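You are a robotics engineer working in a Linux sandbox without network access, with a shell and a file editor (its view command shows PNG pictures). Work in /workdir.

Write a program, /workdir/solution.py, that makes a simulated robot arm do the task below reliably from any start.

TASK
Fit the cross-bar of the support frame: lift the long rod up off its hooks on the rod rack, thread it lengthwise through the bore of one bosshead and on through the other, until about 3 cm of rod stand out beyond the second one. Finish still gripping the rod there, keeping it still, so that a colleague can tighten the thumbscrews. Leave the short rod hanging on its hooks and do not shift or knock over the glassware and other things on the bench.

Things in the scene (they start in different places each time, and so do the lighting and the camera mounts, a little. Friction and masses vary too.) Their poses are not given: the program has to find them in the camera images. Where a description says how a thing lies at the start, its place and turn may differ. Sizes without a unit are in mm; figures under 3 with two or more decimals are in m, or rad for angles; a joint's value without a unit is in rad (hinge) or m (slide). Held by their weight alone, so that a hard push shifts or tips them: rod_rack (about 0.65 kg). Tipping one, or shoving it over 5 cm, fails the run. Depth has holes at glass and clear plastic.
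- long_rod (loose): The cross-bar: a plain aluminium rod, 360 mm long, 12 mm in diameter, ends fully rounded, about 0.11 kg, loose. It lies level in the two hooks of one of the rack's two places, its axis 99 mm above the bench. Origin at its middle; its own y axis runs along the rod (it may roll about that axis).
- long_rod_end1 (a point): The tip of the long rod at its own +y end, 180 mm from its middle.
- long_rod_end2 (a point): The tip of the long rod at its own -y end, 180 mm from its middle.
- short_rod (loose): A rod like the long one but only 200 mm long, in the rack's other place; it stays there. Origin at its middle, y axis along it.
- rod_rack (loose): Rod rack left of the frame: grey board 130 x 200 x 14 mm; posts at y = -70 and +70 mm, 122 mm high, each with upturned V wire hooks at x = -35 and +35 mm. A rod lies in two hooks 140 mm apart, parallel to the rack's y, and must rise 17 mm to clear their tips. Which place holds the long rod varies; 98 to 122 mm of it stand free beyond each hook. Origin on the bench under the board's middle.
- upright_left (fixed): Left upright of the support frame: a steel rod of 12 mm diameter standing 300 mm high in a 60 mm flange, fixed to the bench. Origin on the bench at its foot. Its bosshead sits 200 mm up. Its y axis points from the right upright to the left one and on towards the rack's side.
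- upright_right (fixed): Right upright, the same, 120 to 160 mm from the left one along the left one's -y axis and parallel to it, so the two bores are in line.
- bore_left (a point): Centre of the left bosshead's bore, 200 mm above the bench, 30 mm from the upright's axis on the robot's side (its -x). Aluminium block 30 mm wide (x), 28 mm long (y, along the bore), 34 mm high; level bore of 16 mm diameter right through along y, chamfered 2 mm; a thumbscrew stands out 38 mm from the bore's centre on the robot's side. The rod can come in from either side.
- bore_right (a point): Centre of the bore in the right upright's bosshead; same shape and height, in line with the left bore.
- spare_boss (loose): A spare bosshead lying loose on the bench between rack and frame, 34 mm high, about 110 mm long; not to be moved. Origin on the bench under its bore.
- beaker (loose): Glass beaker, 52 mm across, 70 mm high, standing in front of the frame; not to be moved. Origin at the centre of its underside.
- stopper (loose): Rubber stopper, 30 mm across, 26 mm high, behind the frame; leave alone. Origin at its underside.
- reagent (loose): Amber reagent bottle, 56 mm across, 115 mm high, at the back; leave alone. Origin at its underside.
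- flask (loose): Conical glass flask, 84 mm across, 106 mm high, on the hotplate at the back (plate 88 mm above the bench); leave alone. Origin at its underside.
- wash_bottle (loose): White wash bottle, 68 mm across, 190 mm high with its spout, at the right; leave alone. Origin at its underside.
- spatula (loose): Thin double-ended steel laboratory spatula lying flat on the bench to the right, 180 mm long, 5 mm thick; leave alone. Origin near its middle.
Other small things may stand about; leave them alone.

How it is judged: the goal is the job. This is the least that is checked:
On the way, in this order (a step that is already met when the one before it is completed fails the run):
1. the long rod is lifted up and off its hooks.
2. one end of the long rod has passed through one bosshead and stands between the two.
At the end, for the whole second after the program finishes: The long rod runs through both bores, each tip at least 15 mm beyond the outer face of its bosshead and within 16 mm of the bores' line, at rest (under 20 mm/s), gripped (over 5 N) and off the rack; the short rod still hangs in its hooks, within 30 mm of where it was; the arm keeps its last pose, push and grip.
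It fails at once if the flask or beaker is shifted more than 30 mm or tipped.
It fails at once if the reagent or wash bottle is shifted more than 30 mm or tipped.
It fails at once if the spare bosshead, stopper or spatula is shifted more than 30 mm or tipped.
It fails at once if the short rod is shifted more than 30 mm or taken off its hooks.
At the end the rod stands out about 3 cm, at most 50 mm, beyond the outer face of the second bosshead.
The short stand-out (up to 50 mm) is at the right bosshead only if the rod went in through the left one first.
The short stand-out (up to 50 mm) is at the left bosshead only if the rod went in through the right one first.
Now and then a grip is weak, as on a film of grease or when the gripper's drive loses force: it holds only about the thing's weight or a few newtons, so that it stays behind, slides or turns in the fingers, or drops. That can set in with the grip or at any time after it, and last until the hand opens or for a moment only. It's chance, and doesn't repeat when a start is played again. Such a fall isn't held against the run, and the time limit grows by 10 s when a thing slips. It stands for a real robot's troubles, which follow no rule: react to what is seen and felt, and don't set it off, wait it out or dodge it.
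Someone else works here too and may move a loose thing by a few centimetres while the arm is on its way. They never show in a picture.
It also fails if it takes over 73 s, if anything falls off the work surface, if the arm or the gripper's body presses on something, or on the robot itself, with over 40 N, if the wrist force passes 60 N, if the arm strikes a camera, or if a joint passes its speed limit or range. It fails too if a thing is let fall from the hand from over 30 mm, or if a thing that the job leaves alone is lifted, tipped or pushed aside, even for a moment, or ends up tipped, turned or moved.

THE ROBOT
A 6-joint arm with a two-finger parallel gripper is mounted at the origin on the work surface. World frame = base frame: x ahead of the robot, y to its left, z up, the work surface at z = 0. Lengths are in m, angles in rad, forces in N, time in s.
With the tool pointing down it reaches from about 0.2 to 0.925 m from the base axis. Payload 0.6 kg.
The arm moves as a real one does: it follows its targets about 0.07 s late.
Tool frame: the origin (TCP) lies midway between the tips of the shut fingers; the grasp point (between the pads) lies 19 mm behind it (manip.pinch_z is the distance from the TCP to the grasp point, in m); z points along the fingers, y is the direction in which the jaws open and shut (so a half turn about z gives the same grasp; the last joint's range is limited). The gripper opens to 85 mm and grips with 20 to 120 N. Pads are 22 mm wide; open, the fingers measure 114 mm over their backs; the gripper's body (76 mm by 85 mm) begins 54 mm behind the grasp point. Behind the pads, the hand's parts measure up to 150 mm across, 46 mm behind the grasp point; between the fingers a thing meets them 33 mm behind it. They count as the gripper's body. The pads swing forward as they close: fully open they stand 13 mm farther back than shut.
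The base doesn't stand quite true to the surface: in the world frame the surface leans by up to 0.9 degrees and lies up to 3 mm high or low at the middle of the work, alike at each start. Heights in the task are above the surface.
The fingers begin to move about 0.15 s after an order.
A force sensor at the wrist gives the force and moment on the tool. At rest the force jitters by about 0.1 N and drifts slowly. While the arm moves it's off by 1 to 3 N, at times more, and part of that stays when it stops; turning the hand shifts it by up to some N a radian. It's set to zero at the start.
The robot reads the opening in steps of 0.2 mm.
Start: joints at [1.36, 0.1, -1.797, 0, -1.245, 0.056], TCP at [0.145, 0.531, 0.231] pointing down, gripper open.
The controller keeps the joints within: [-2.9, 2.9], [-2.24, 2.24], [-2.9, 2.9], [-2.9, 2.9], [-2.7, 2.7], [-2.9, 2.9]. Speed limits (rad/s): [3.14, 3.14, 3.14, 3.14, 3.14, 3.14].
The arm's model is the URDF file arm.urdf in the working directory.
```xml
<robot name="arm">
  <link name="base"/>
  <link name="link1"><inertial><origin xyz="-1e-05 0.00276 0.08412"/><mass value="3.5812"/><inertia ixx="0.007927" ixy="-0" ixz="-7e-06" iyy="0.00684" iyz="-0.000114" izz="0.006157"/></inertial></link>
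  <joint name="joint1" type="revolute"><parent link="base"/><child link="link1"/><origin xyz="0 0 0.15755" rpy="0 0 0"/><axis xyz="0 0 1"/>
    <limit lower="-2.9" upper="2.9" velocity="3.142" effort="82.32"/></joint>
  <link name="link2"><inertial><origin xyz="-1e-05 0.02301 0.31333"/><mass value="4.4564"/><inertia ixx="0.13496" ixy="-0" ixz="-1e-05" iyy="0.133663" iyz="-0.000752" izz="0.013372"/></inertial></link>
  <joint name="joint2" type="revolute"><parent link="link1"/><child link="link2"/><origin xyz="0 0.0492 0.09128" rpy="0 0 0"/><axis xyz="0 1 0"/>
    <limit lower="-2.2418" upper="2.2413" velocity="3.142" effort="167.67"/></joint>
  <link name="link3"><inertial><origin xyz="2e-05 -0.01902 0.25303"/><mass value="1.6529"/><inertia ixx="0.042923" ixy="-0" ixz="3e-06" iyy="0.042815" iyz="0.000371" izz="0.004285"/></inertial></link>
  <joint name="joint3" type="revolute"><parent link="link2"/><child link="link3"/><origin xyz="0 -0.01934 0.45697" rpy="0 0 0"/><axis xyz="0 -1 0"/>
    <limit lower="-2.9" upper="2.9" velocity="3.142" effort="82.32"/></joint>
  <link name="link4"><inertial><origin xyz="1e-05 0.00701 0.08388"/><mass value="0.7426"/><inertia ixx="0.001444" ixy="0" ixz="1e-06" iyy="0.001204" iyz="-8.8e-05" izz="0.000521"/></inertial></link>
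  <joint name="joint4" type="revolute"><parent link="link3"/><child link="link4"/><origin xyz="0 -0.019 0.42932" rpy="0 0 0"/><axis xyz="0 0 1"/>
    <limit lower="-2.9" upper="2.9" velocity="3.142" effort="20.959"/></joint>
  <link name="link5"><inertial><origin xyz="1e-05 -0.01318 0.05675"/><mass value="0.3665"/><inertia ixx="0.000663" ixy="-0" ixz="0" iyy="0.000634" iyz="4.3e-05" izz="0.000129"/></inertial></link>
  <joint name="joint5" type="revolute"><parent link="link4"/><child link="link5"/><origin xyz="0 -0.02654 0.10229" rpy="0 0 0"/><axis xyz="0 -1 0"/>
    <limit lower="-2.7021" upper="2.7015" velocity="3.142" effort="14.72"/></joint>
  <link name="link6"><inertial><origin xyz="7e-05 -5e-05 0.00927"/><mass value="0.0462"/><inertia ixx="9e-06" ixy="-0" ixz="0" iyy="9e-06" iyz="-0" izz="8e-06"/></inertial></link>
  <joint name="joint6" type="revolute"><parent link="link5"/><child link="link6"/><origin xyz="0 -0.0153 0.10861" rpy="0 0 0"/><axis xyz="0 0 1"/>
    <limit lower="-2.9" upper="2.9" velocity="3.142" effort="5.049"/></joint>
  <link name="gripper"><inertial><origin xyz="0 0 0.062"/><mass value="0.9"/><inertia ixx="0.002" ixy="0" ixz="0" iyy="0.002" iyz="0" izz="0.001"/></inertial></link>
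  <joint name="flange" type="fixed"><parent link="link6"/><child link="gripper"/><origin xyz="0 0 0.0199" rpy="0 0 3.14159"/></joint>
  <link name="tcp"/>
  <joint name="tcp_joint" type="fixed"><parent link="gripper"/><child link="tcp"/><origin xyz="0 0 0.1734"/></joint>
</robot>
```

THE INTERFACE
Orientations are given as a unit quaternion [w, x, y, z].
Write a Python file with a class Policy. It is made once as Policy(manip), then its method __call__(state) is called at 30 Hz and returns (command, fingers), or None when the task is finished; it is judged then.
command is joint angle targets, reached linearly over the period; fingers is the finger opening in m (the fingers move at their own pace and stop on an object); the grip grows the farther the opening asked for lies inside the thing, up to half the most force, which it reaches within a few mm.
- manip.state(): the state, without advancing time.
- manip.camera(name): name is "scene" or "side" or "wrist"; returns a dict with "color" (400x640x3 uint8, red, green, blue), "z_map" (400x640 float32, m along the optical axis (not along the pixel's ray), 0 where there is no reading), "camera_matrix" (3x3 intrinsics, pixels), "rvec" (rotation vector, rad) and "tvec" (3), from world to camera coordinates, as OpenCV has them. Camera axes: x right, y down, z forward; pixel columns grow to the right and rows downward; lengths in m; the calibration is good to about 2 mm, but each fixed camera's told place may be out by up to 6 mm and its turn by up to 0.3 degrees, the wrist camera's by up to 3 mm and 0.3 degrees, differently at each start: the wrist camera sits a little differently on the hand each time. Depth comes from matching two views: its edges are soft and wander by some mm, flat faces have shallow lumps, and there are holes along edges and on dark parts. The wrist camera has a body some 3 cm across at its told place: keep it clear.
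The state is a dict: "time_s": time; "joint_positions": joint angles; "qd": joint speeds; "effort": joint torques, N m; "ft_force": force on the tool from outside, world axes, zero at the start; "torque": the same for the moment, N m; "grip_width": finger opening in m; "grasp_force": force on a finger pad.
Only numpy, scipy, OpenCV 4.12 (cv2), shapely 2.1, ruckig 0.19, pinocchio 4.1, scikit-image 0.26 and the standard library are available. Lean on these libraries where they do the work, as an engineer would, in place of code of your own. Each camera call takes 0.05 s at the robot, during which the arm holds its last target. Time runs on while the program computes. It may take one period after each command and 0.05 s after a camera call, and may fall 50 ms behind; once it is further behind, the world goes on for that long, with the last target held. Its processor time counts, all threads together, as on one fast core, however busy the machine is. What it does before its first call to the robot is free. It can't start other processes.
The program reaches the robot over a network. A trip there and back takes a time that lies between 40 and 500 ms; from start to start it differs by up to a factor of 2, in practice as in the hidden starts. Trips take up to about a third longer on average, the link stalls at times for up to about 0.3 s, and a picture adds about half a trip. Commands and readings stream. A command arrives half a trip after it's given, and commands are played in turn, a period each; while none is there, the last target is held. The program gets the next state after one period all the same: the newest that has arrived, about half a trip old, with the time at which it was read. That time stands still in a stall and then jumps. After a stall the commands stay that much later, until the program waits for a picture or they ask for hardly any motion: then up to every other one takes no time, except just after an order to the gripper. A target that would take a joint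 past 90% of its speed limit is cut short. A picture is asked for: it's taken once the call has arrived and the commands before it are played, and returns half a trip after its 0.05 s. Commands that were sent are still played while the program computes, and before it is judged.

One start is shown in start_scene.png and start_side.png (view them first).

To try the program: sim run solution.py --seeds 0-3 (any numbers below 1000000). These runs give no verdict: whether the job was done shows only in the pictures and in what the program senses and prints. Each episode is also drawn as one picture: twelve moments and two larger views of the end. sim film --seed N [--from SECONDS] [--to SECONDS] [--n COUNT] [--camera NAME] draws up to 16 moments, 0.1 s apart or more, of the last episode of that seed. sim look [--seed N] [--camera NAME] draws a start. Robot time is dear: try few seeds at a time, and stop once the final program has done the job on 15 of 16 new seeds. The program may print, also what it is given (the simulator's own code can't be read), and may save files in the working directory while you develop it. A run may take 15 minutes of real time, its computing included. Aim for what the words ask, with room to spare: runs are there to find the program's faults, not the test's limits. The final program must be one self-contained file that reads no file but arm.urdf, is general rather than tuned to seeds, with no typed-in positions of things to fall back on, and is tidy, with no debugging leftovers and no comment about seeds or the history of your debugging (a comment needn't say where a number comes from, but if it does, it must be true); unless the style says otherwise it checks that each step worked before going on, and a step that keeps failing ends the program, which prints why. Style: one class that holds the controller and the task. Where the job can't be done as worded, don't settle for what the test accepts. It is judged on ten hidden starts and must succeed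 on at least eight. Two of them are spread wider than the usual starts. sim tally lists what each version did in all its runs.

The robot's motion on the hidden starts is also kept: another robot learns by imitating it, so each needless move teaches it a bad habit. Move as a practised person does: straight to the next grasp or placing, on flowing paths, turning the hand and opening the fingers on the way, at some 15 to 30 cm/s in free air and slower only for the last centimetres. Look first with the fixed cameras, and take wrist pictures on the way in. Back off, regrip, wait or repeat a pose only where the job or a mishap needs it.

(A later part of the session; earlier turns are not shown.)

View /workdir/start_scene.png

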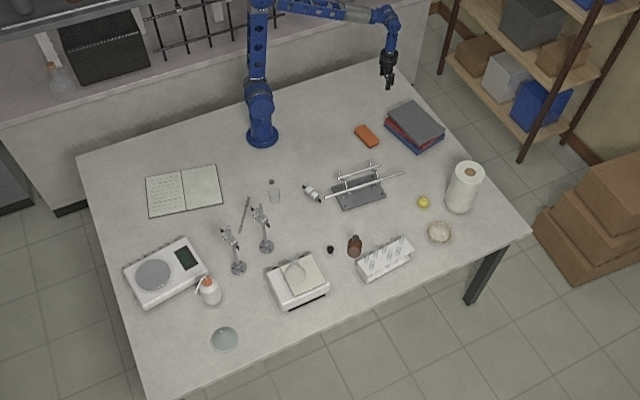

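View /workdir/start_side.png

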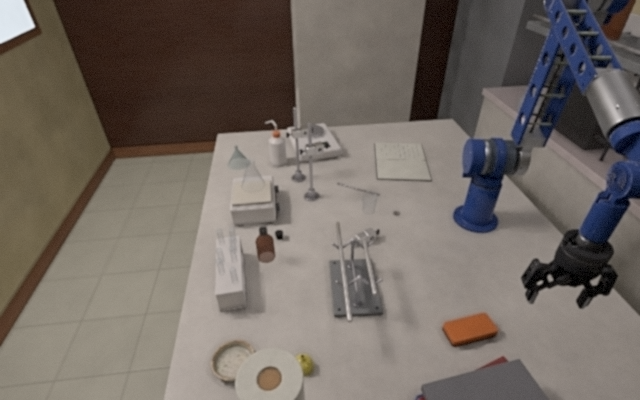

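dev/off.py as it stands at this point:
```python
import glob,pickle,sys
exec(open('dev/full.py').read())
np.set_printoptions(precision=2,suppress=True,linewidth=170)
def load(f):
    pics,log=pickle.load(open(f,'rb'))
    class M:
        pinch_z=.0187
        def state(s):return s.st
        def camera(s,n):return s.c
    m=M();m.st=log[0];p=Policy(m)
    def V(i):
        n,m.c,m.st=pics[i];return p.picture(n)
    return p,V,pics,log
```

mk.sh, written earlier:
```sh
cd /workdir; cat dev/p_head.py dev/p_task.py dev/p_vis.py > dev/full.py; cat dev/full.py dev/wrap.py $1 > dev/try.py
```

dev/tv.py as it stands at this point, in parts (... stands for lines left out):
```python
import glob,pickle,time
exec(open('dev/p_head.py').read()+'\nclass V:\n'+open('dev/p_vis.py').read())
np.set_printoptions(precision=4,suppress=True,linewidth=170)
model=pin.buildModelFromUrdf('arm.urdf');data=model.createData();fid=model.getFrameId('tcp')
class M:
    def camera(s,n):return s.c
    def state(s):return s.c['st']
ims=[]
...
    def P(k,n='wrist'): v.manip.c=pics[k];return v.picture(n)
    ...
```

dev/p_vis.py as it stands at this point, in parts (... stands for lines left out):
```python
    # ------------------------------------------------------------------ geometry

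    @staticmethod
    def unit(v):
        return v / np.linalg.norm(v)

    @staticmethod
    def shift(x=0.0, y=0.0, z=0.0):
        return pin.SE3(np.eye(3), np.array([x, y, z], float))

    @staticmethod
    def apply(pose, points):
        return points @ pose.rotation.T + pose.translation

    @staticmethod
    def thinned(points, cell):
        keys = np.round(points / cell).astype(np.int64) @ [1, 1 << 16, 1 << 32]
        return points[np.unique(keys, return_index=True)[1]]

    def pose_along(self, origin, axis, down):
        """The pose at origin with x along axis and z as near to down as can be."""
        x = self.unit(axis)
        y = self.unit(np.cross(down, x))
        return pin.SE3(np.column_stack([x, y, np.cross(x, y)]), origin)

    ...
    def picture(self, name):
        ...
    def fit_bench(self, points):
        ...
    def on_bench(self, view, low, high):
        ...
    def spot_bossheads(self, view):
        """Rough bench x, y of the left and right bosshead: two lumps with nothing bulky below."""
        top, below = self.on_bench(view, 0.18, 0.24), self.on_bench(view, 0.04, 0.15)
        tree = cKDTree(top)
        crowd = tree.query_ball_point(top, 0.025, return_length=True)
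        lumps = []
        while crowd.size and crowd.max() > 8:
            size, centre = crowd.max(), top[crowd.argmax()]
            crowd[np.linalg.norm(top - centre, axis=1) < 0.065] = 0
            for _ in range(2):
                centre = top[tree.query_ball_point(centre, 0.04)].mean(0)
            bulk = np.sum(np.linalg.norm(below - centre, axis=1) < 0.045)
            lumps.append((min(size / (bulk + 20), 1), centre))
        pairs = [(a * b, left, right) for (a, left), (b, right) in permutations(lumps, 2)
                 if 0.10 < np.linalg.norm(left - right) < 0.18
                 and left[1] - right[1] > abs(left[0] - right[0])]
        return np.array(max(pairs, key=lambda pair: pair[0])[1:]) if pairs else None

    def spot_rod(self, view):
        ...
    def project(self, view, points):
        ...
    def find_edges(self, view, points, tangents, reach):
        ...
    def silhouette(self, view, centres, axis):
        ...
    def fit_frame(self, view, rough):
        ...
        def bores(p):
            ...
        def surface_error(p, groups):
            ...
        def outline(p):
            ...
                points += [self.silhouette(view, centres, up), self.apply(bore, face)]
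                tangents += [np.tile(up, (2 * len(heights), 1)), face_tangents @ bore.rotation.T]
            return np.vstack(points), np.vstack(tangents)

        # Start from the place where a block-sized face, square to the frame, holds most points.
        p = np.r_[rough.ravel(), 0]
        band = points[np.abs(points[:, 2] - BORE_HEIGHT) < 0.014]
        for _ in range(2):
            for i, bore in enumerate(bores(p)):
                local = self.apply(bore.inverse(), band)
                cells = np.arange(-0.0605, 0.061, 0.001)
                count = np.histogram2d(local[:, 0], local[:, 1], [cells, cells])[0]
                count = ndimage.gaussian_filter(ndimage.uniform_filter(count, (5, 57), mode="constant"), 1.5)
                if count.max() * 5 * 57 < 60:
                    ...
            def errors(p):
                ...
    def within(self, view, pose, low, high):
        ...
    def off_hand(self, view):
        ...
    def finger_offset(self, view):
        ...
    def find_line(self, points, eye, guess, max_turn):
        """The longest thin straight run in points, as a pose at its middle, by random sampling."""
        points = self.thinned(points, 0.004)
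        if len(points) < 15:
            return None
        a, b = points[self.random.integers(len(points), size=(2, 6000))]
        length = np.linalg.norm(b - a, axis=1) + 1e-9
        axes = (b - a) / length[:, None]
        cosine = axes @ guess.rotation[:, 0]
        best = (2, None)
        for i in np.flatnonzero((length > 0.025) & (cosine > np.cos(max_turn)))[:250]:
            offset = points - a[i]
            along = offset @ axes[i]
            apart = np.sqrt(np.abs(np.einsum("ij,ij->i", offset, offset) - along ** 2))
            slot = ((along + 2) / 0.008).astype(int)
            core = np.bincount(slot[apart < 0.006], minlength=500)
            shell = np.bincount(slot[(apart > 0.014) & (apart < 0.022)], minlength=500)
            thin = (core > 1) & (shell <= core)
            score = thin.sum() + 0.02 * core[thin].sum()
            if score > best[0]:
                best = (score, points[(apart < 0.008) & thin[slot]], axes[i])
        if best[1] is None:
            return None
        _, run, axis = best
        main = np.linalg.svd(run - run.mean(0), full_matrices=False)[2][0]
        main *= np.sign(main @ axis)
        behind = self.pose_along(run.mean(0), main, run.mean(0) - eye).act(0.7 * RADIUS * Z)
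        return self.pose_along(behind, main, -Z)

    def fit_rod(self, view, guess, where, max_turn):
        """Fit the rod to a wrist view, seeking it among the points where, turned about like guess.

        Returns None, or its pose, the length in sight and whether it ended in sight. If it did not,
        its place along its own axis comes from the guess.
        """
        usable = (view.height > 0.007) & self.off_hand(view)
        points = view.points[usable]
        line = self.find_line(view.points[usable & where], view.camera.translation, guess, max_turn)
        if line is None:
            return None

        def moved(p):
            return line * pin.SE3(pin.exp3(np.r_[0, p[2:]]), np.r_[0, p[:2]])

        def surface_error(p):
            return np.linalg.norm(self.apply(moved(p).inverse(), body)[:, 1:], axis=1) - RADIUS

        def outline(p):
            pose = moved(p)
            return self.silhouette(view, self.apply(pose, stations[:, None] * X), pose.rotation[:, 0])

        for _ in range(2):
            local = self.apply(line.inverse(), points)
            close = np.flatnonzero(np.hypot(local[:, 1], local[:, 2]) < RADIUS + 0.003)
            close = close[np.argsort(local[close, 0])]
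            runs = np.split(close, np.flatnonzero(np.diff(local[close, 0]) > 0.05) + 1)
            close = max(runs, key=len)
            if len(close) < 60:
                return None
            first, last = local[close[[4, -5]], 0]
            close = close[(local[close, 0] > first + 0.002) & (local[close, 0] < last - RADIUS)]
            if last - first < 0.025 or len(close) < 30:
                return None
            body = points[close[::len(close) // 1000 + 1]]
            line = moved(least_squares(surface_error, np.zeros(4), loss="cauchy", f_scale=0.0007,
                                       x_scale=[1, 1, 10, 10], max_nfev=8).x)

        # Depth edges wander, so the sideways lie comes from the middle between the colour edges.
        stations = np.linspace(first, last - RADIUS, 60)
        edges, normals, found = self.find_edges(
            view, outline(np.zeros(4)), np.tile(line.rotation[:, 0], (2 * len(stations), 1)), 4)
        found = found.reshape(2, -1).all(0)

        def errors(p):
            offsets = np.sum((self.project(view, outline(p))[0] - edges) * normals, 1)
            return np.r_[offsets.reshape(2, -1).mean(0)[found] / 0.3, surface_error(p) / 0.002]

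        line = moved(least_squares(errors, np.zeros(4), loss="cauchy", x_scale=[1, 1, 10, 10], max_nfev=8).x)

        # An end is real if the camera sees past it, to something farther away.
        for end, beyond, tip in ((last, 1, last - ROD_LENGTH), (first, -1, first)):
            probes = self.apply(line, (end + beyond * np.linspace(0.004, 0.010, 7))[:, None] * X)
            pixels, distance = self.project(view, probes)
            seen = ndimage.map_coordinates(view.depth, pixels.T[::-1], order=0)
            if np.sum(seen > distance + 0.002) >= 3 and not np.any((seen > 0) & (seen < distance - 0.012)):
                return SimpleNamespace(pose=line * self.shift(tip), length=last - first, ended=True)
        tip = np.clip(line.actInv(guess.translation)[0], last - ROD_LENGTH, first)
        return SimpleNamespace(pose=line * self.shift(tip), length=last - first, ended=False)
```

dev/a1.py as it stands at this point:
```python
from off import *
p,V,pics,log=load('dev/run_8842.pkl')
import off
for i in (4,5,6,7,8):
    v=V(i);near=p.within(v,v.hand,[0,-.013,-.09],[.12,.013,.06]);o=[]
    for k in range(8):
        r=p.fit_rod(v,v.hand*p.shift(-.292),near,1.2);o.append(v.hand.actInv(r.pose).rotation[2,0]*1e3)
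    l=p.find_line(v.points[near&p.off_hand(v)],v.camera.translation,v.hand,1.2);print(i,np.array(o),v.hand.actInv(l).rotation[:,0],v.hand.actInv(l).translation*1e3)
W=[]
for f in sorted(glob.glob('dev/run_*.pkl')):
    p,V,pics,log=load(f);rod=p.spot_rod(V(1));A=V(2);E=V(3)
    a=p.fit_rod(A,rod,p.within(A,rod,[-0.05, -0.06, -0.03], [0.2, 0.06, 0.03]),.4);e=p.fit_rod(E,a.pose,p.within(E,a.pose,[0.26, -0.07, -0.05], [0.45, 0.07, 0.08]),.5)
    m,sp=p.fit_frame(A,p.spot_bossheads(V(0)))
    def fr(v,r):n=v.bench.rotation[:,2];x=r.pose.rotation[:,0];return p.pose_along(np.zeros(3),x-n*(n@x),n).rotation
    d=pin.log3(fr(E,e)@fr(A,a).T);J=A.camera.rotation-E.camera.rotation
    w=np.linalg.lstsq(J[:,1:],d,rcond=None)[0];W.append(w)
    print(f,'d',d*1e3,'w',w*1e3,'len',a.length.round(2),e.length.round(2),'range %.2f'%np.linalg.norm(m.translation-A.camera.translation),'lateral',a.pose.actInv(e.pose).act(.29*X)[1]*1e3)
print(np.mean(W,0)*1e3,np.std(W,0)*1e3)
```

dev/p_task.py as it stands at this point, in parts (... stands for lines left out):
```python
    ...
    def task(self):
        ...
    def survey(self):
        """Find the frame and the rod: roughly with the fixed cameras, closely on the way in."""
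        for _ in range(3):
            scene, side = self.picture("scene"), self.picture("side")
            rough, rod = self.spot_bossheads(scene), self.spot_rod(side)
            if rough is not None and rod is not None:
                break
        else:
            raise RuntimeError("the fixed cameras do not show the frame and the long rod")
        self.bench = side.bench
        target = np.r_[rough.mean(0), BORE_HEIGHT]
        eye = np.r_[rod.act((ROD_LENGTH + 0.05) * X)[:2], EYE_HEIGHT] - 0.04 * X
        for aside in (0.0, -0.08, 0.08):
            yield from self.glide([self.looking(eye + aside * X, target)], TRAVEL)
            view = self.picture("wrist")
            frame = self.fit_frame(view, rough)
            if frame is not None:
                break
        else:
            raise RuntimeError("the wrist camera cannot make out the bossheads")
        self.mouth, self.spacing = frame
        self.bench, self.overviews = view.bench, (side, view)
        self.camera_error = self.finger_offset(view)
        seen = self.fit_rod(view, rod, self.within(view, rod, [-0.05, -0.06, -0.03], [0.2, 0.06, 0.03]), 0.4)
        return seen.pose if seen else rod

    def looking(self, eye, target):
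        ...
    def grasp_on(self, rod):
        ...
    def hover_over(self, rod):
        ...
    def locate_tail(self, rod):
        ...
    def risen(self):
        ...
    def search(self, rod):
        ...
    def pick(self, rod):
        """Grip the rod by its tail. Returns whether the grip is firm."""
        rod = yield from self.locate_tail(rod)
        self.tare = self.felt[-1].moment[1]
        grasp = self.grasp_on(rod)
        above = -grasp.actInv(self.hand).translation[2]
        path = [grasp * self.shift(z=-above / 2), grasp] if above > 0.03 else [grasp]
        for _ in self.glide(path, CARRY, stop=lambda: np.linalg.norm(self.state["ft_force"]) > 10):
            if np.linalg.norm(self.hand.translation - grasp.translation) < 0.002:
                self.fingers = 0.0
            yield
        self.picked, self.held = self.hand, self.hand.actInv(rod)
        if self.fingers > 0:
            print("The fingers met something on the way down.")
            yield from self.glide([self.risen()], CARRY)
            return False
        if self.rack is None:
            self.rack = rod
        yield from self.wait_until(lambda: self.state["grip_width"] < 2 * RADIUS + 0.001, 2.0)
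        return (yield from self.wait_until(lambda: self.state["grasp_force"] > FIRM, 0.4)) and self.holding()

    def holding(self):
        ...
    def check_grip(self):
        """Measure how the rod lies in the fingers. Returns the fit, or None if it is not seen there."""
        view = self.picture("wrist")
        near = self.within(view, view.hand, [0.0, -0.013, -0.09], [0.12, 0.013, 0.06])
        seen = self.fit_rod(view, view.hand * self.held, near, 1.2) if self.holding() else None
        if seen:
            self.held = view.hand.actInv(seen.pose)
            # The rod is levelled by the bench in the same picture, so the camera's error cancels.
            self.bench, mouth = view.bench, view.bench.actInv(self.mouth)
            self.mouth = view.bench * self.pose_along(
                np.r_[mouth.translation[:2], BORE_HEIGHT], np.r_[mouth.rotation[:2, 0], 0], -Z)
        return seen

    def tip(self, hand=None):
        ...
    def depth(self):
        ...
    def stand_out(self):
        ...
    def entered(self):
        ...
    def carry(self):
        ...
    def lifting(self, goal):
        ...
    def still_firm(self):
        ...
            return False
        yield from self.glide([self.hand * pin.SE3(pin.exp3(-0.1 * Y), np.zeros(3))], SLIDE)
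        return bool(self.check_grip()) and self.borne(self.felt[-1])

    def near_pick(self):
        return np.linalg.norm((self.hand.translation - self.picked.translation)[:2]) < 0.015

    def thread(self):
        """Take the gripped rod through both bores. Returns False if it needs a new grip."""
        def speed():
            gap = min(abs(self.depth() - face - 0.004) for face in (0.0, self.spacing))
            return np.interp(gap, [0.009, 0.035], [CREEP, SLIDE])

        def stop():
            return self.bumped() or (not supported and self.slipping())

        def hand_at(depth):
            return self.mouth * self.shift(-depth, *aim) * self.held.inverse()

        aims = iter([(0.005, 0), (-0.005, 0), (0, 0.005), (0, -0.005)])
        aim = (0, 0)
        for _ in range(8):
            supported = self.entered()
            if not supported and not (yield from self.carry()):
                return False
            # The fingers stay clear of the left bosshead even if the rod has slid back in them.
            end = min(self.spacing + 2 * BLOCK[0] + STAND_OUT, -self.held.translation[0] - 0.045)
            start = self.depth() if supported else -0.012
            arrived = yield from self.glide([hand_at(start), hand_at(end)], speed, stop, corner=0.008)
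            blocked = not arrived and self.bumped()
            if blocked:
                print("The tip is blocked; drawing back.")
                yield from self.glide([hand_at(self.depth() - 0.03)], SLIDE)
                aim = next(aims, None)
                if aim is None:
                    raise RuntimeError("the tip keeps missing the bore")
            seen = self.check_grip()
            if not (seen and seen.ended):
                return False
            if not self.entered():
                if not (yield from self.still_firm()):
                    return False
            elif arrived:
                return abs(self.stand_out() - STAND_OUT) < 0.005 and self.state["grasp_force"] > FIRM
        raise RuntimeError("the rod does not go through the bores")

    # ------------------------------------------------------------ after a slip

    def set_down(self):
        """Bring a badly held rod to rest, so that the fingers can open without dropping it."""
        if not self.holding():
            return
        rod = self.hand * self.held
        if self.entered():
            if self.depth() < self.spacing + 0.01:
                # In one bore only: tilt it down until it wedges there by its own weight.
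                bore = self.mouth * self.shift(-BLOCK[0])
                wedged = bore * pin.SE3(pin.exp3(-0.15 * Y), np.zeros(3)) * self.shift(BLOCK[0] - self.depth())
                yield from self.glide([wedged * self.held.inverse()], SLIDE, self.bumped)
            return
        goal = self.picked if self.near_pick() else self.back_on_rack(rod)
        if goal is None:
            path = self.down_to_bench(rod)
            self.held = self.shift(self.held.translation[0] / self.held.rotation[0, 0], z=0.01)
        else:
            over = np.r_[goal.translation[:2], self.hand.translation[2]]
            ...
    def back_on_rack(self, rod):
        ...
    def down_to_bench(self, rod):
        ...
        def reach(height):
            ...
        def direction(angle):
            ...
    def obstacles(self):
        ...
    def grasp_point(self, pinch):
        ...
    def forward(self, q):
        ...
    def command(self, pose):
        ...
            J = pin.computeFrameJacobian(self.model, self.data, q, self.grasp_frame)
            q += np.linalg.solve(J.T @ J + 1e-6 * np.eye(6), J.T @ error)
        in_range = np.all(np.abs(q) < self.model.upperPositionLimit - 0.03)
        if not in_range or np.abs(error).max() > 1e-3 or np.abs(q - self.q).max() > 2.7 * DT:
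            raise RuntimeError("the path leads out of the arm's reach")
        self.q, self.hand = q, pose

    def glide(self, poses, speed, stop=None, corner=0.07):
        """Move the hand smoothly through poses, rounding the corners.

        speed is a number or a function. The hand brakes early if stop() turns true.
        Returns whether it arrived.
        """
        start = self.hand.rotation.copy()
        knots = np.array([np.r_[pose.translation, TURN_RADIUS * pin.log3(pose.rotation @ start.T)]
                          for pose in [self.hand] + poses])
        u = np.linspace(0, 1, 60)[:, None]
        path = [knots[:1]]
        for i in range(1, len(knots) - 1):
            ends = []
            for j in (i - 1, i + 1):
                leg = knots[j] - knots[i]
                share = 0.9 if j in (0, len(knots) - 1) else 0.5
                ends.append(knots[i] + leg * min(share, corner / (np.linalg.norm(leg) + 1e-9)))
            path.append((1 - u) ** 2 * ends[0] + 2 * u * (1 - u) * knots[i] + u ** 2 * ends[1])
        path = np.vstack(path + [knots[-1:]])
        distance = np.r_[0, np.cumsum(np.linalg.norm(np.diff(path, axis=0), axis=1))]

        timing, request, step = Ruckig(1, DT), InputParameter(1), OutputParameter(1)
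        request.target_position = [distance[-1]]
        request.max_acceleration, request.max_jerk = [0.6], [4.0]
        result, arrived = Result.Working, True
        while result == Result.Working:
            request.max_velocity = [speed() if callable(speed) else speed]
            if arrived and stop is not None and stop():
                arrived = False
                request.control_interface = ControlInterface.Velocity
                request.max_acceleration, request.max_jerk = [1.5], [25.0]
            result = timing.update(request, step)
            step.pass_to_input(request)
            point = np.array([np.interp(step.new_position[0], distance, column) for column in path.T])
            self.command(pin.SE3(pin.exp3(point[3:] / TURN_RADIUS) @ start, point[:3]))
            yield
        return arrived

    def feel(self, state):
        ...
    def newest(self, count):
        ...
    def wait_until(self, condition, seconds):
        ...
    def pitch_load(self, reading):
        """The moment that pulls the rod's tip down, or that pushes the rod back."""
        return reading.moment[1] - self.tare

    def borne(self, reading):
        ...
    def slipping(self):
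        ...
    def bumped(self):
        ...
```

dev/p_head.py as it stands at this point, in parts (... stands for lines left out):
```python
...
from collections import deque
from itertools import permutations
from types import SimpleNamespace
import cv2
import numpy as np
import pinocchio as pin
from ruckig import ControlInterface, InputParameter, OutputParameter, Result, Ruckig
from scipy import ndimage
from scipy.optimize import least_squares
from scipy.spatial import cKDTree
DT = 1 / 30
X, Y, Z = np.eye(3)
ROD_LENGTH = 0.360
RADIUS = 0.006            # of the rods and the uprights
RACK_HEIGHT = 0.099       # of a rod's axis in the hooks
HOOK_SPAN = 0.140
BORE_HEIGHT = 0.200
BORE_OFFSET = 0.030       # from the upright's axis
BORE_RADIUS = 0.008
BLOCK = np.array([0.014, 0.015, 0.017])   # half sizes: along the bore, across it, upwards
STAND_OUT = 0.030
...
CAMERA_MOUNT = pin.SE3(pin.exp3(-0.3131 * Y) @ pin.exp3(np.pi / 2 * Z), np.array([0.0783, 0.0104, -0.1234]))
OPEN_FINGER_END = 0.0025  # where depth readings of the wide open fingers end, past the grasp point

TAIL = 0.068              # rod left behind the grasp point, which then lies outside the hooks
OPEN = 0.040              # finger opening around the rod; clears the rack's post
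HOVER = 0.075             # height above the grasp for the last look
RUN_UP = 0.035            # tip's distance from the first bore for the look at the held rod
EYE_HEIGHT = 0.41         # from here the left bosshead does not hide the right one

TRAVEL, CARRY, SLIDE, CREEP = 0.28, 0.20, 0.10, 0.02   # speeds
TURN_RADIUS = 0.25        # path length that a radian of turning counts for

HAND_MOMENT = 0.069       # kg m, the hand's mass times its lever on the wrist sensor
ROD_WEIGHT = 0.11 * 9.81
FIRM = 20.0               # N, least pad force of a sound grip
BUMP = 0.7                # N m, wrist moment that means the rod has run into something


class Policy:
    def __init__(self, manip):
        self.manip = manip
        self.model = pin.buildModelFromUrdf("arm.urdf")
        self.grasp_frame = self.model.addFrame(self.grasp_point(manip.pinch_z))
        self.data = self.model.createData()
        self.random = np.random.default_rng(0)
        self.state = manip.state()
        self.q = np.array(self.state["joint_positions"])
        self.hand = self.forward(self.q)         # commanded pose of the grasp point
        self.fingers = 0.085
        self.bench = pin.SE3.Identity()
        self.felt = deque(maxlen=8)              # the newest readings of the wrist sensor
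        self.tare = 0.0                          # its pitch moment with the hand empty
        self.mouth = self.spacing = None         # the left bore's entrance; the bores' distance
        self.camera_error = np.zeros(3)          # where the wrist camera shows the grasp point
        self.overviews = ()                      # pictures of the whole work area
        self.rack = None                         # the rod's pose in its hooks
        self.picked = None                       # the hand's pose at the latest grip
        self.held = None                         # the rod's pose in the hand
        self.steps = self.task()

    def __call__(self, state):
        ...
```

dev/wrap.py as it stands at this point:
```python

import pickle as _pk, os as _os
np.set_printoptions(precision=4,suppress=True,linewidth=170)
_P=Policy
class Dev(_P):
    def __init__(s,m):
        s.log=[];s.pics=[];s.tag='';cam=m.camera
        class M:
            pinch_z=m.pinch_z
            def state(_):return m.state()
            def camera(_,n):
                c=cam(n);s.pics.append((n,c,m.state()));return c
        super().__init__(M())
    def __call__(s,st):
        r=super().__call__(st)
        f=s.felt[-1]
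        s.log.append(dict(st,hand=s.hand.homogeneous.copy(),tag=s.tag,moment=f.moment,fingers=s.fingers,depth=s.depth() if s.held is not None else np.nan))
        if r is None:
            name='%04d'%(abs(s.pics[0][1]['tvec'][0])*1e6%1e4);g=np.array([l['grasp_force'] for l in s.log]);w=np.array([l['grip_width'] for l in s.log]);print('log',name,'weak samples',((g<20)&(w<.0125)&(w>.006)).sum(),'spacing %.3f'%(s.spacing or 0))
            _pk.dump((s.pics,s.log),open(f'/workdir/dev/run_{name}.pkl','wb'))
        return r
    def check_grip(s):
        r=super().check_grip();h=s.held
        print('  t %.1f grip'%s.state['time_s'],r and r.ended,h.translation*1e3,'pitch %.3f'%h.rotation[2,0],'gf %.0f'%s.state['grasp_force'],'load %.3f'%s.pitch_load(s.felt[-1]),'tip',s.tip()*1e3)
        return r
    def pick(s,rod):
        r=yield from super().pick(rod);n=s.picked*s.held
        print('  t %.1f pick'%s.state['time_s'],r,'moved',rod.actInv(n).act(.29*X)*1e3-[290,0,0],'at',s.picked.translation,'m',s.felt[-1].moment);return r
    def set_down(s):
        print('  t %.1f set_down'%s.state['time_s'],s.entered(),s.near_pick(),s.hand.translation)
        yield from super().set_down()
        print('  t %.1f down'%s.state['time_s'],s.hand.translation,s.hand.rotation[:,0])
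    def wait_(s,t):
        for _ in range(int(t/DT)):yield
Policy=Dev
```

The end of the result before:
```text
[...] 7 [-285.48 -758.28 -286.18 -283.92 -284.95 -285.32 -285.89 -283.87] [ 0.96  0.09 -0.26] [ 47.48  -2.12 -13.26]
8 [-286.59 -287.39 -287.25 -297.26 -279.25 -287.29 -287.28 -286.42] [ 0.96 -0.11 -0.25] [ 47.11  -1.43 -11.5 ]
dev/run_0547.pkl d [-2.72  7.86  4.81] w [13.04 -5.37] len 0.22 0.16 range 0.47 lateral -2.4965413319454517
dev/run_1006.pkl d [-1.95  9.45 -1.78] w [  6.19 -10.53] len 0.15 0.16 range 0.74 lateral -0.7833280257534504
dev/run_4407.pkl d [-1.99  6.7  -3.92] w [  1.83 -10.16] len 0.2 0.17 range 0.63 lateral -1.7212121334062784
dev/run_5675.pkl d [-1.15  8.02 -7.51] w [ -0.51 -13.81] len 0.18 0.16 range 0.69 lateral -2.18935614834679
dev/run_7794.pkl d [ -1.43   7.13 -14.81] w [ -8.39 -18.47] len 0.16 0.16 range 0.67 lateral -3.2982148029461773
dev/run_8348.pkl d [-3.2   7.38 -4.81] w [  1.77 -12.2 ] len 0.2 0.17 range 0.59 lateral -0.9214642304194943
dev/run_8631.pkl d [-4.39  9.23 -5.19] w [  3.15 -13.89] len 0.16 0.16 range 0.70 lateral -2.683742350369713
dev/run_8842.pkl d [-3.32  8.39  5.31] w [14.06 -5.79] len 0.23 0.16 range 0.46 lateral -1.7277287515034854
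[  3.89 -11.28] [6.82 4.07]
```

```bash
cd /workdir; python - <<'E'
s=open('dev/p_vis.py').read()
a=s.index("        _, run, axis = best");b=s.index("    def fit_rod(")
s=s[:a]+'''        _, run, axis = best
        for _ in range(4):
            main = np.linalg.svd(run - run.mean(0), full_matrices=False)[2][0]
            line = self.pose_along(run.mean(0), main * np.sign(main @ axis), run.mean(0) - eye)
            local, span = self.apply(line.inverse(), points), self.apply(line.inverse(), run)[:, 0]
            run = points[(np.hypot(local[:, 1], 1.5 * local[:, 2]) < 0.009)
                         & (local[:, 0] > span.min() - 0.006) & (local[:, 0] < span.max() + 0.006)]
            if len(run) < 10:
                return None
        return self.pose_along(line.act(0.7 * RADIUS * Z), line.rotation[:, 0], -Z)

'''+s[b:]
a=s.index("        for _ in range(2):\n            local = self.apply(line.inverse(), points)");b=s.index("        # An end is real")
s=s[:a]+'''        for tolerance in (0.002, 0.001, 0.0007):
            local = self.apply(line.inverse(), points)
            close = np.flatnonzero(np.hypot(local[:, 1], local[:, 2]) < RADIUS + 0.002)
            close = close[np.argsort(local[close, 0])]
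            runs = np.split(close, np.flatnonzero(np.diff(local[close, 0]) > 0.05) + 1)
            close = max(runs, key=len)
            if len(close) < 60:
                return None
            first, last = local[close[[4, -5]], 0]
            close = close[(local[close, 0] > first + 0.002) & (local[close, 0] < last - RADIUS)]
            if last - first < 0.025 or len(close) < 30:
                return None
            body = points[close[::len(close) // 1000 + 1]]
            line = moved(self.settle(lambda p: surface_error(p) / tolerance, [1, 1, 20, 20]))
        if np.median(np.abs(surface_error(np.zeros(4)))) > 0.0012:
            return None

        # Depth edges wander, so the sideways lie comes from the middle between the colour edges.
        stations = np.linspace(first, last - RADIUS, 100)

        def errors(p):
            offsets = np.sum((self.project(view, outline(p))[0] - edges) * normals, 1)
            return np.r_[offsets.reshape(2, -1).mean(0)[found] / 0.3, surface_error(p) / 0.003]

        for reach in (4, 3):
            edges, normals, found = self.find_edges(
                view, outline(np.zeros(4)), np.tile(line.rotation[:, 0], (2 * len(stations), 1)), reach)
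            found = found.reshape(2, -1).all(0)
            line = moved(self.settle(errors, [1, 1, 20, 20]))

'''+s[b:]
s=s.replace('''    def pose_along(''','''    @staticmethod
    def settle(errors, scales):
        """The small change of parameters that makes errors least, outliers aside."""
        return least_squares(errors, np.zeros(len(scales)), loss="cauchy", x_scale=0.001 * np.array(scales),
                             ftol=1e-5, max_nfev=25).x

    def pose_along(''',1)
open('dev/p_vis.py','w').write(s)
E
sh dev/mk.sh; cat > dev/a2.py <<'E'
from off import *
import time
ims=[]
for f in sorted(glob.glob('dev/run_*.pkl')):
    p,V,pics,log=load(f);rod=p.spot_rod(V(1));print(f);row=[]
    for i in range(2,len(pics)):
        v=V(i);o=[];t=time.time()
        for k in range(6):
            if i==2:r=p.fit_rod(v,rod,p.within(v,rod,[-0.05, -0.06, -0.03], [0.2, 0.06, 0.03]),.4);ref=v.bench;a=r
            elif i==3:r=p.fit_rod(v,a.pose,p.within(v,a.pose,[0.26, -0.07, -0.05], [0.45, 0.07, 0.08]),.5);ref=v.bench
            else:r=p.fit_rod(v,v.hand*p.shift(-.292),p.within(v,v.hand,[0,-.013,-.09],[.12,.013,.06]),1.2);ref=v.hand
            x=ref.actInv(r.pose).rotation[:,0]*1e3;o.append([x[0] if i<4 else x[1],x[2]])
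        print('  ',i,np.mean(o,0),np.ptp(o,axis=0),r.ended,'%.3f'%((time.time()-t)/6))
        if i<4:
            im=cv2.resize(pics[i][1]['color'],None,fx=2,fy=2,interpolation=cv2.INTER_CUBIC)
            uv=p.project(v,p.silhouette(v,p.apply(r.pose,np.linspace(0,.36,70)[:,None]*X),r.pose.rotation[:,0]))[0]
            for u in uv:cv2.circle(im,(int(u[0]*2+1),int(u[1]*2+1)),1,(0,255,0),-1)
            c=int(np.clip(np.median(uv[:,0])*2,110,1170));row.append(im[:,c-110:c+110])
    ims.append(np.vstack(row))
cv2.imwrite('dev/o.png',np.hstack(ims))
E
OMP_NUM_THREADS=1 python dev/a2.py; python dev/a1.py | tail -9
```

View /workdir/dev/o.png

```text
dev/run_0547.pkl
   2 [-353.5     1.67] [0.79 0.72] True 0.055
   3 [-362.81   -0.77] [0. 0.] True 0.045
   4 [  1.28 -16.39] [0.12 1.53] True 0.041
   5 [  0.18 -14.75] [0.61 2.42] True 0.045
dev/run_1006.pkl
   2 [-202.01    8.06] [0.23 0.86] True 0.050
   3 [-200.51   -0.48] [0.05 1.17] True 0.049
   4 [ -1.35 -13.52] [0.34 0.2 ] True 0.052
   5 [-14.53 -12.77] [0.54 2.48] True 0.048
dev/run_4407.pkl
   2 [-110.53   10.13] [0.2  0.85] True 0.053
   3 [-105.62    0.62] [0.17 0.49] True 0.050
   4 [  1.8  -13.89] [0.98 1.4 ] True 0.056
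   5 [  1.67 -12.54] [0.25 0.64] True 0.048
dev/run_5675.pkl
   2 [43.8   6.53] [0.35 1.83] True 0.046
   3 [51.76 -0.09] [0. 0.] True 0.053
   4 [ -6.44 -15.38] [0.39 2.  ] True 0.044
   5 [ -9.43 -14.77] [0.64 1.14] True 0.043
dev/run_7794.pkl
   2 [271.79  11.36] [0.44 2.15] True 0.044
   3 [285.63   1.1 ] [0.14 1.14] True 0.050
   4 [ -3.79 -12.87] [0. 0.] True 0.046
   5 [ -3.67 -12.55] [1.13 2.57] True 0.045
dev/run_8348.pkl
   2 [-261.08    6.89] [0.1  1.38] True 0.049
   3 [-256.82   -0.27] [0.12 1.28] True 0.052
   4 [ -1.53 -12.81] [0.2  2.62] True 0.050
   5 [ -0.93 -12.  ] [0.57 1.61] True 0.047
dev/run_8631.pkl
   2 [-109.47    4.58] [0.31 1.42] True 0.054
   3 [-104.43    0.91] [0.21 1.77] True 0.050
   4 [  2.91 -12.99] [0.78 1.72] True 0.046
   5 [-11.34 -12.39] [0.27 1.62] True 0.047
   6 [  0.99 -13.9 ] [1.29 2.6 ] True 0.052
dev/run_8842.pkl
   2 [-419.01    8.68] [10.56  2.64] True 0.055
   3 [-423.98    0.72] [0.08 0.47] True 0.051
   4 [ -0.27 -15.59] [0.87 2.85] True 0.045
   5 [   0.78 -283.21] [0.32 0.22] True 0.047
   6 [   1.07 -285.76] [1.33 4.74] True 0.049
   7 [   0.79 -284.99] [0.23 0.76] True 0.049
   8 [  -0.18 -287.  ] [0.7  1.27] True 0.048
   9 [  -0.9  -290.68] [1.04 1.16] True 0.047
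4 [-13.39 -16.75 -16.95 -14.94 -14.94 -17.73 -15.81 -17.52] [1.   0.02 0.05] [46.48 -1.57 -2.01]
Traceback (most recent call last):
  File "/workdir/dev/a1.py", line 7, in <module>
    r=p.fit_rod(v,v.hand*p.shift(-.292),near,1.2);o.append(v.hand.actInv(r.pose).rotation[2,0]*1e3)
                                                                         ^^^^^^
AttributeError: 'NoneType' object has no attribute 'pose'
```

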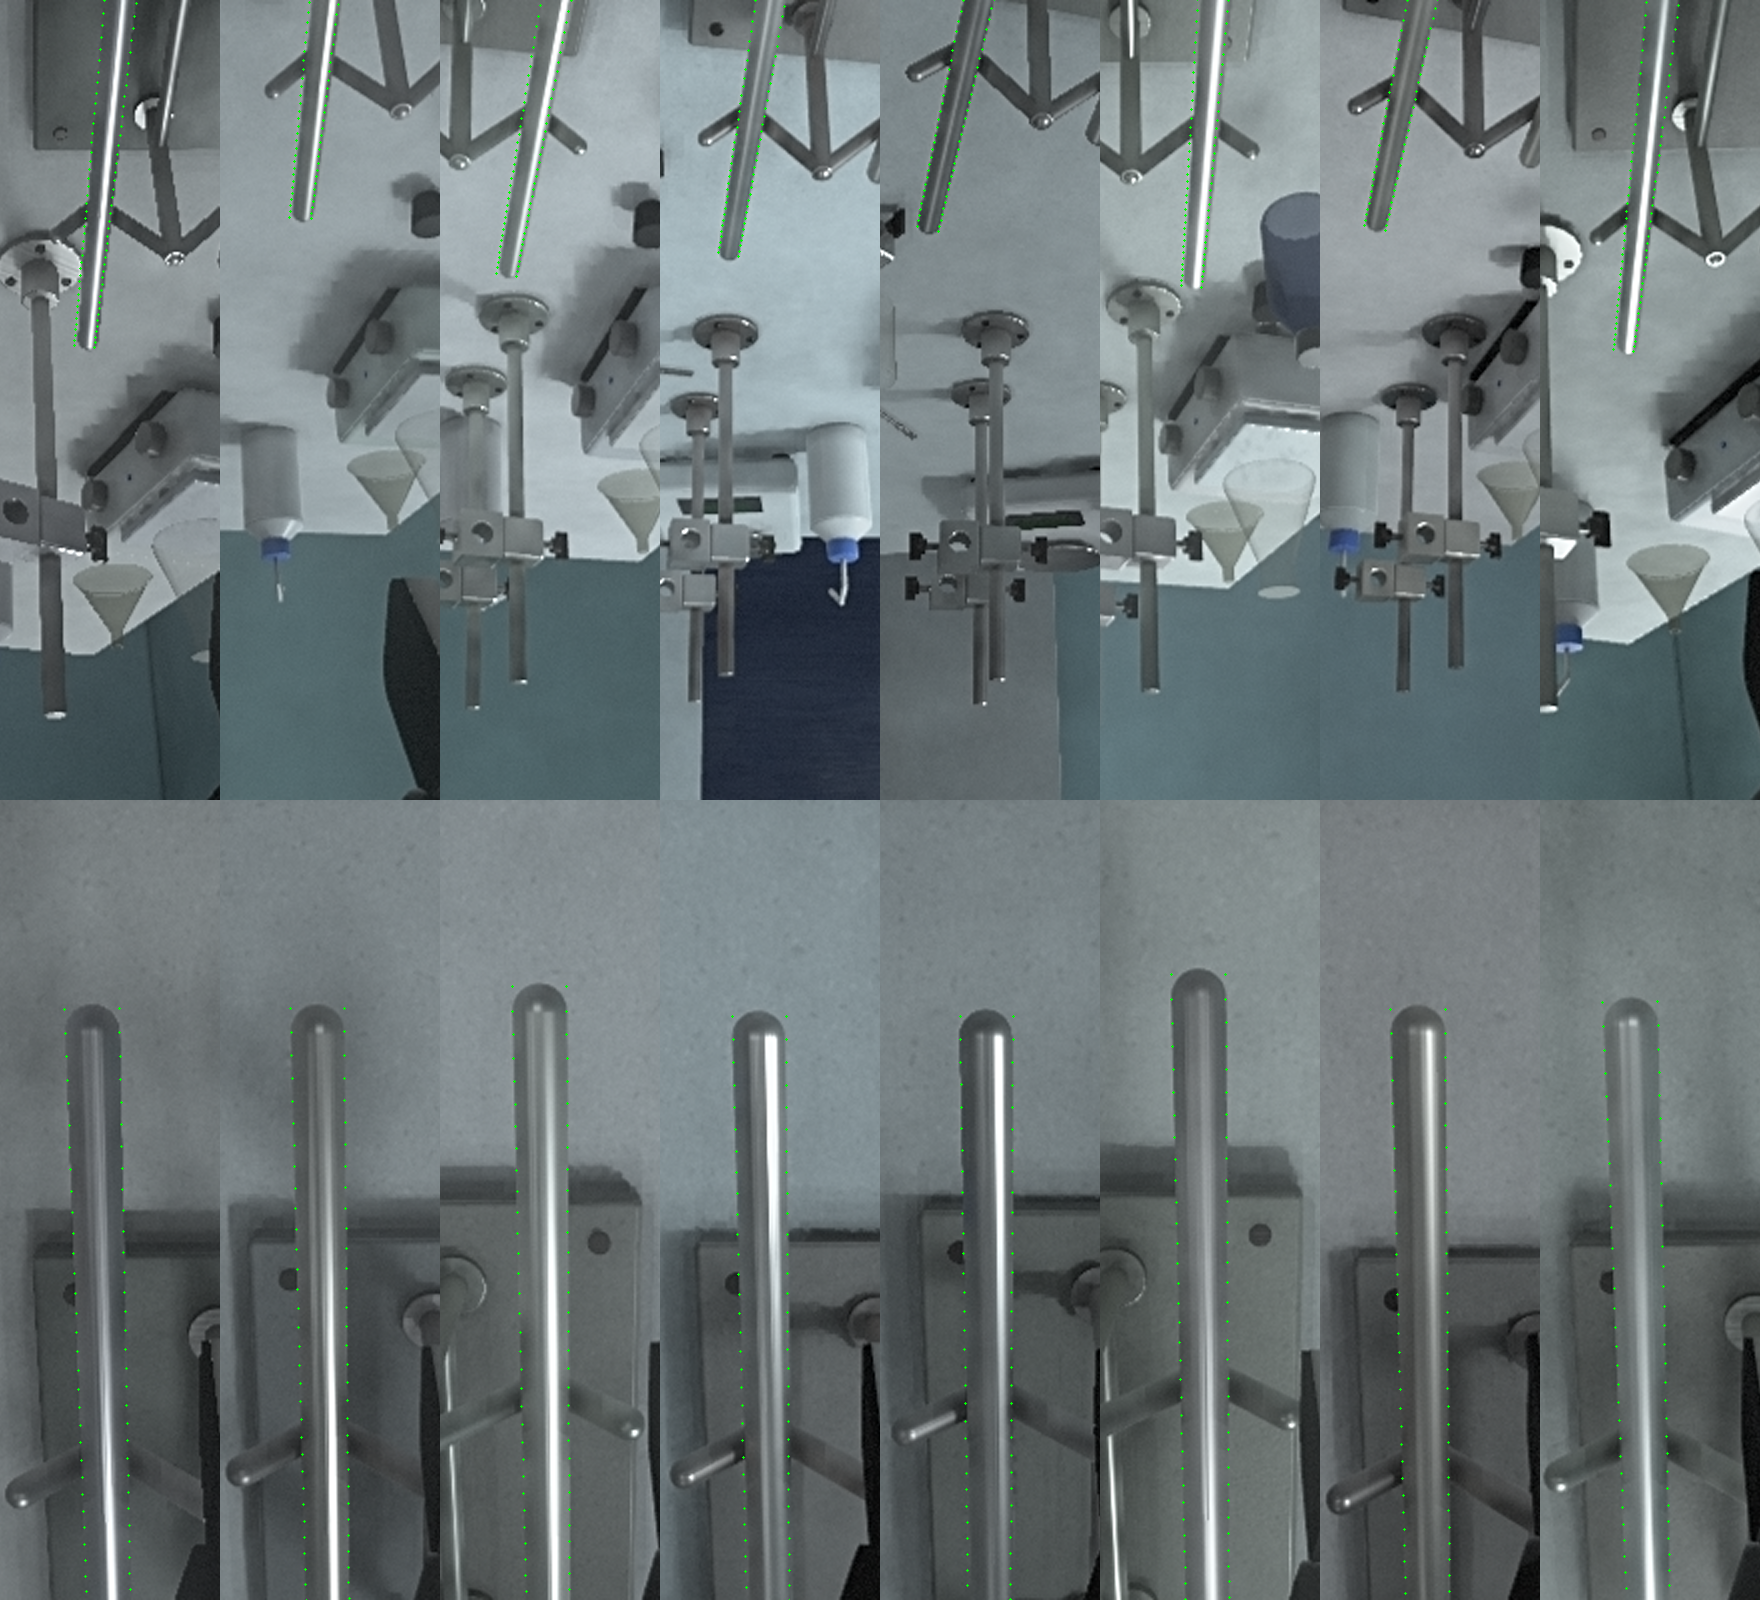

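```bash
cd /workdir; python - <<'E'
s=open('dev/p_vis.py').read()
s=s.replace('''        points = view.points[usable]
        line = self.find_line(view.points[usable & where], view.camera.translation, guess, max_turn)
        if line is None:
            return None

''','''        for _ in range(3):
            line = self.find_line(view.points[usable & where], view.camera.translation, guess, max_turn)
            fit = None if line is None else self.fit_cylinder(view, view.points[usable], line)
            if fit:
                break
        else:
            return None
        line, first, last = fit

ENDS
    def fit_cylinder(self, view, points, line):
        """Refine a line to the axis of a 12 mm rod. Returns it and the stretch in sight, or None."""
''')
a=s.index("        # An end is real");ends=s[a:];s=s[:a]+"        return line, first, last\n"
s=s.replace("ENDS\n",ends+"\n").replace("len(close) // 1000 + 1","len(close) // 2000 + 1").replace("surface_error(p) / 0.003]","surface_error(p) / 0.004]")
open('dev/p_vis.py','w').write(s)

s=open('dev/p_task.py').read()
a=s.index("    def thread(self)");b=s.index("    # ------------------------------------------------------------ after")
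s=s[:a]+'''    def thread(self):
        """Take the gripped rod through both bores. Returns False if it needs a new grip."""
        next_aims = deque([(0.005, 0), (-0.010, 0), (0.005, 0.005), (0, -0.010)])
        for _ in range(8):
            if not self.entered() and not (yield from self.carry()):
                return False
            # The fingers stay clear of the left bosshead even if the rod has slid in them.
            end = min(self.spacing + 2 * BLOCK[0] + STAND_OUT, -self.held.translation[0] - 0.045)
            arrived = yield from self.push(end)
            if not arrived and self.bumped():
                print("The tip is blocked; drawing back.")
                yield from self.glide([self.hand_at(self.depth() - 0.03)], SLIDE)
                if not next_aims:
                    raise RuntimeError("the tip keeps missing the bore")
                self.mouth = self.mouth * self.shift(0, *next_aims.popleft())
            seen = self.check_grip()
            if not (seen and seen.ended):
                return False
            if not self.entered():
                if not (yield from self.still_firm()):
                    return False
            elif arrived:
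                return abs(self.stand_out() - STAND_OUT) < 0.005 and self.state["grasp_force"] > FIRM
        raise RuntimeError("the rod does not go through the bores")

    def hand_at(self, depth):
        return self.mouth * self.shift(-depth) * self.held.inverse()

    def push(self, end):
        """Slide the rod along the bores' line, creeping into each bore and giving way sideways."""
        supported, aimed = self.entered(), self.mouth
        if not supported:
            self.tare[[0, 2]] = np.median([reading.moment for reading in self.felt], axis=0)[[0, 2]]

        def speed():
            reached = -self.tip(self.felt[-1].hand)[0]
            gaps = [face - 0.007 - self.depth() for face in (0.0, self.spacing) if reached < face + RADIUS]
            return min(SLIDE, np.sqrt(CREEP ** 2 + 0.5 * max(min(gaps, default=1.0), 0.0)))

        def stop():
            return self.bumped() or (not supported and self.slipping())

        def give_way():
            # A sideways force on the rod both rolls and yaws the wrist sensor.
            twist = np.median([(reading.moment - self.tare) @ (X + Z) for reading in self.newest(3)])
            if abs(twist) > 0.06:
                aside = aimed.actInv(self.mouth.translation)[1] - np.sign(twist) * 0.006 * DT
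                self.mouth = aimed * self.shift(y=np.clip(aside, -0.008, 0.008))
            return self.mouth.translation - aimed.translation

        path = [self.hand_at(self.depth() if supported else -0.012), self.hand_at(end)]
        return (yield from self.glide(path, speed, stop, corner=0.008, offset=give_way))

'''+s[b:]
s=s.replace("def glide(self, poses, speed, stop=None, corner=0.07):","def glide(self, poses, speed, stop=None, corner=0.07, offset=None):")
s=s.replace('''        speed is a number or a function. The hand brakes early if stop() turns true.
        Returns whether it arrived.''','''        speed is a number or a function, and offset() is added to the path as it goes.
        The hand brakes early if stop() turns true. Returns whether it arrived.''')
s=s.replace("            self.command(pin.SE3(pin.exp3(point","            if offset is not None:\n                point[:3] += offset()\n            self.command(pin.SE3(pin.exp3(point")
s=s.replace("self.tare = self.felt[-1].moment[1]","self.tare = self.felt[-1].moment.copy()")
s=s.replace('''        """The moment that pulls the rod's tip down, or that pushes the rod back."""
        return reading.moment[1] - self.tare
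''','''        """The moment about the grasp point with which the rod's tip pulls down."""
        return reading.moment[1] - self.tare[1] + ROD_WEIGHT * SENSOR_LEVER * reading.hand.rotation[2, 0]
''')
s=s.replace('''            self.bench, mouth = view.bench, view.bench.actInv(self.mouth)
            self.mouth = view.bench * self.pose_along(
                np.r_[mouth.translation[:2], BORE_HEIGHT], np.r_[mouth.rotation[:2, 0], 0], -Z)
''','''            self.bench, mouth = view.bench, view.bench.actInv(self.mouth)
            self.mouth = view.bench * self.pose_along(
                np.r_[mouth.translation[:2], self.aim_height], np.r_[mouth.rotation[:2, 0], 0], -Z)
''')
s=s.replace('''                self.mouth = self.mouth * self.shift(0, *next_aims.popleft())
''','''                aside, up = next_aims.popleft()
                self.mouth, self.aim_height = self.mouth * self.shift(y=aside), self.aim_height + up
''')
open('dev/p_task.py','w').write(s)
s=open('dev/p_head.py').read()
s=s.replace("0.28, 0.20, 0.10, 0.02","0.28, 0.20, 0.15, 0.02")
s=s.replace("ROD_WEIGHT =","SENSOR_LEVER = 0.155      # from the wrist sensor to the grasp point\nROD_WEIGHT =")
s=s.replace("self.tare = 0.0                          # its pitch moment with the hand empty","self.tare = np.zeros(3)                  # its moment with the hand empty")
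s=s.replace("        self.camera_error =","        self.aim_height = BORE_HEIGHT\n        self.camera_error =")
open('dev/p_head.py','w').write(s)
s=open('dev/wrap.py').read()
s=s.replace("    def wait_(",'''    def push(s,end):
        m=s.mouth;r=yield from super().push(end);print('  t %.1f push'%s.state['time_s'],r,'gave %.1f'%(m.actInv(s.mouth.translation)[1]*1e3),'m',s.felt[-1].moment-s.tare);return r
    def wait_(''')
open('dev/wrap.py','w').write(s)
E
cat > dev/inj.py <<'E'
class Inj(Dev):
    t0=None;done=False
    def survey(s):
        r=yield from super().survey();s.mouth=s.mouth*s.shift(y=ERRY);s.aim_height+=ERRZ;return r
    def __call__(s,st):
        st=dict(st)
        if s.t0 is None and s.fingers==0 and st['grasp_force']>20:s.t0=st['time_s']
        if s.t0 is not None and not hasattr(s,'on') and WHEN(s,st['time_s']-s.t0):s.on=st['time_s'];print('  INJECT',s.on,s.hand.translation)
        act=hasattr(s,'on') and not s.done
        if act and (s.fingers>0 or st['time_s']>s.on+LAST):s.done=True;act=False
        if act and GREASE and st['grip_width']>.008:st['grasp_force']=58.
        r=super().__call__(st)
        if r is not None and act and s.fingers==0:return r[0],WIDTH
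        return r
Policy=Inj
ERRY=ERRZ=0;WHEN=lambda s,t:False;LAST=99;GREASE=False;WIDTH=.0118
E
cat > dev/inj.sh <<'E'
cd /workdir; cat dev/full.py dev/wrap.py dev/inj.py > dev/try_$1.py; echo "$2" >> dev/try_$1.py; sim run dev/try_$1.py --seeds $1 | grep -v '1 run'
E
sh dev/mk.sh; cat > dev/a3.py <<'E'
from off import *
p,V,pics,log=load('dev/run_8842.pkl')
for i in (4,5,6,7,8):
    v=V(i);near=p.within(v,v.hand,[0,-.013,-.09],[.12,.013,.06]);o=[]
    for k in range(25):
        r=p.fit_rod(v,v.hand*p.shift(-.292),near,1.2);o.append(v.hand.actInv(r.pose).rotation[2,0]*1e3)
    print(min(o),max(o))
E
python dev/a3.py; sh dev/inj.sh 17 ""; sh dev/inj.sh 15 "ERRY=-.0055;ERRZ=.002"; sh dev/inj.sh 16 "ERRY=.011"
```

```text
-16.90322694489153 -15.277686878802596
-650.4417981327781 -283.39446154259036
-654.5327157678305 -285.25726616446417
-292.7504903919358 -284.2581727121021
-287.87769162958233 -149.60547649897836
seed 17: ran (21.52 s, 0.57 s of it while the program computed)
  peaks (forces smoothed over 0.04 s; joint_speed as a share of its limit): {'wrist_N': 14.06, 'joint_speed': 0.22}
  printed:
      t 6.6 pick True moved [ 2.8437 -2.8878 -1.0974] at [0.4738 0.3807 0.1019] m [-0.1165 -0.0325 -0.0483]
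      t 9.1 grip True [-291.1943   -2.3371    1.9657] pitch -0.014 gf 58 load 0.173 tip [35.8209 -0.8857  4.7337]
      t 13.5 push False gave 2.4 m [-1.2514  0.7778  0.1591]
    The tip is blocked; drawing back.
      t 14.4 grip True [-291.1058   -3.9732    1.612 ] pitch -0.012 gf 59 load -0.203 tip [-165.7744   -6.6369   -0.736 ]
      t 14.4 push False gave 0.2 m [-0.7678 -0.1764  0.0949]
    The tip is blocked; drawing back.
      t 15.4 grip True [-291.195    -5.6133    0.0307] pitch -0.007 gf 59 load 0.109 tip [-135.8578    8.3712   -1.3894]
      t 16.5 push False gave 0.2 m [-0.4123  1.4792 -0.4011]
    The tip is blocked; drawing back.
      t 17.4 grip True [-291.3201    2.0274   -0.0331] pitch -0.007 gf 59 load 0.049 tip [-119.3202    2.6417    5.1446]
      t 19.7 push True gave 5.4 m [-0.1989  0.5269  0.0814]
      t 20.1 grip True [-291.2071   -5.3826    7.4755] pitch -0.032 gf 59 load 0.392 tip [-202.9815   -7.603     7.0779]
    The rod stands out 30 mm beyond the second bosshead.
    log 8631 weak samples 0 spacing 0.145
seed 17 drawn, picture: /workdir/pics/film_22_17.png
seed 15: ran (15.74 s, 0.31 s of it while the program computed)
  peaks (forces smoothed over 0.04 s; joint_speed as a share of its limit): {'wrist_N': 3.08, 'joint_speed': 0.22}
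  printed:
      t 6.5 pick True moved [ 2.0845 -2.9382  0.0654] at [0.4271 0.3283 0.1018] m [-0.0887 -0.0155 -0.0282]
      t 8.9 grip True [-290.8768   -4.2762    1.6182] pitch -0.014 gf 58 load 0.112 tip [36.1369 -0.1727  6.0764]
      t 13.9 push True gave 5.2 m [0.1067 0.264  0.063 ]
      t 14.3 grip True [-290.7235   -3.792     7.1332] pitch -0.033 gf 58 load 0.227 tip [-212.8823    0.4824    3.8953]
    The rod stands out 30 mm beyond the second bosshead.
    log 0547 weak samples 0 spacing 0.155
seed 15 drawn, picture: /workdir/pics/film_23_15.png
seed 16: ran (19.12 s, 0.53 s of it while the program computed)
  peaks (forces smoothed over 0.04 s; joint_speed as a share of its limit): {'wrist_N': 10.65, 'joint_speed': 0.22}
  printed:
      t 6.5 pick True moved [ 2.9838 -1.0036  2.0241] at [0.517  0.3725 0.0996] m [-0.1839  0.0011 -0.036 ]
      t 8.5 grip True [-290.9275   -0.5046   -0.3254] pitch -0.012 gf 58 load 0.119 tip [36.0815  0.9731  0.8317]
      t 9.5 push False gave -0.2 m [0.0673 1.9121 0.0503]
    The tip is blocked; drawing back.
      t 10.4 grip True [-291.2164   -0.8282   -0.5153] pitch -0.012 gf 58 load 0.088 tip [28.9602 -5.3243 -0.0444]
      t 11.3 push False gave 0.0 m [-0.0055  1.2094  0.0097]
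    The tip is blocked; drawing back.
      t 12.2 grip True [-291.1059   -0.3279   -0.5563] pitch -0.012 gf 58 load 0.080 tip [31.3643 10.501   0.0312]
      t 17.2 push True gave -5.8 m [0.0013 0.0874 0.0045]
      t 17.7 grip True [-291.3378   -1.8841   -0.4225] pitch -0.012 gf 58 load 0.120 tip [-218.7316   -1.5597   -0.9643]
    The rod stands out 30 mm beyond the second bosshead.
    log 8348 weak samples 0 spacing 0.161
seed 16 drawn, picture: /workdir/pics/film_24_16.png
```

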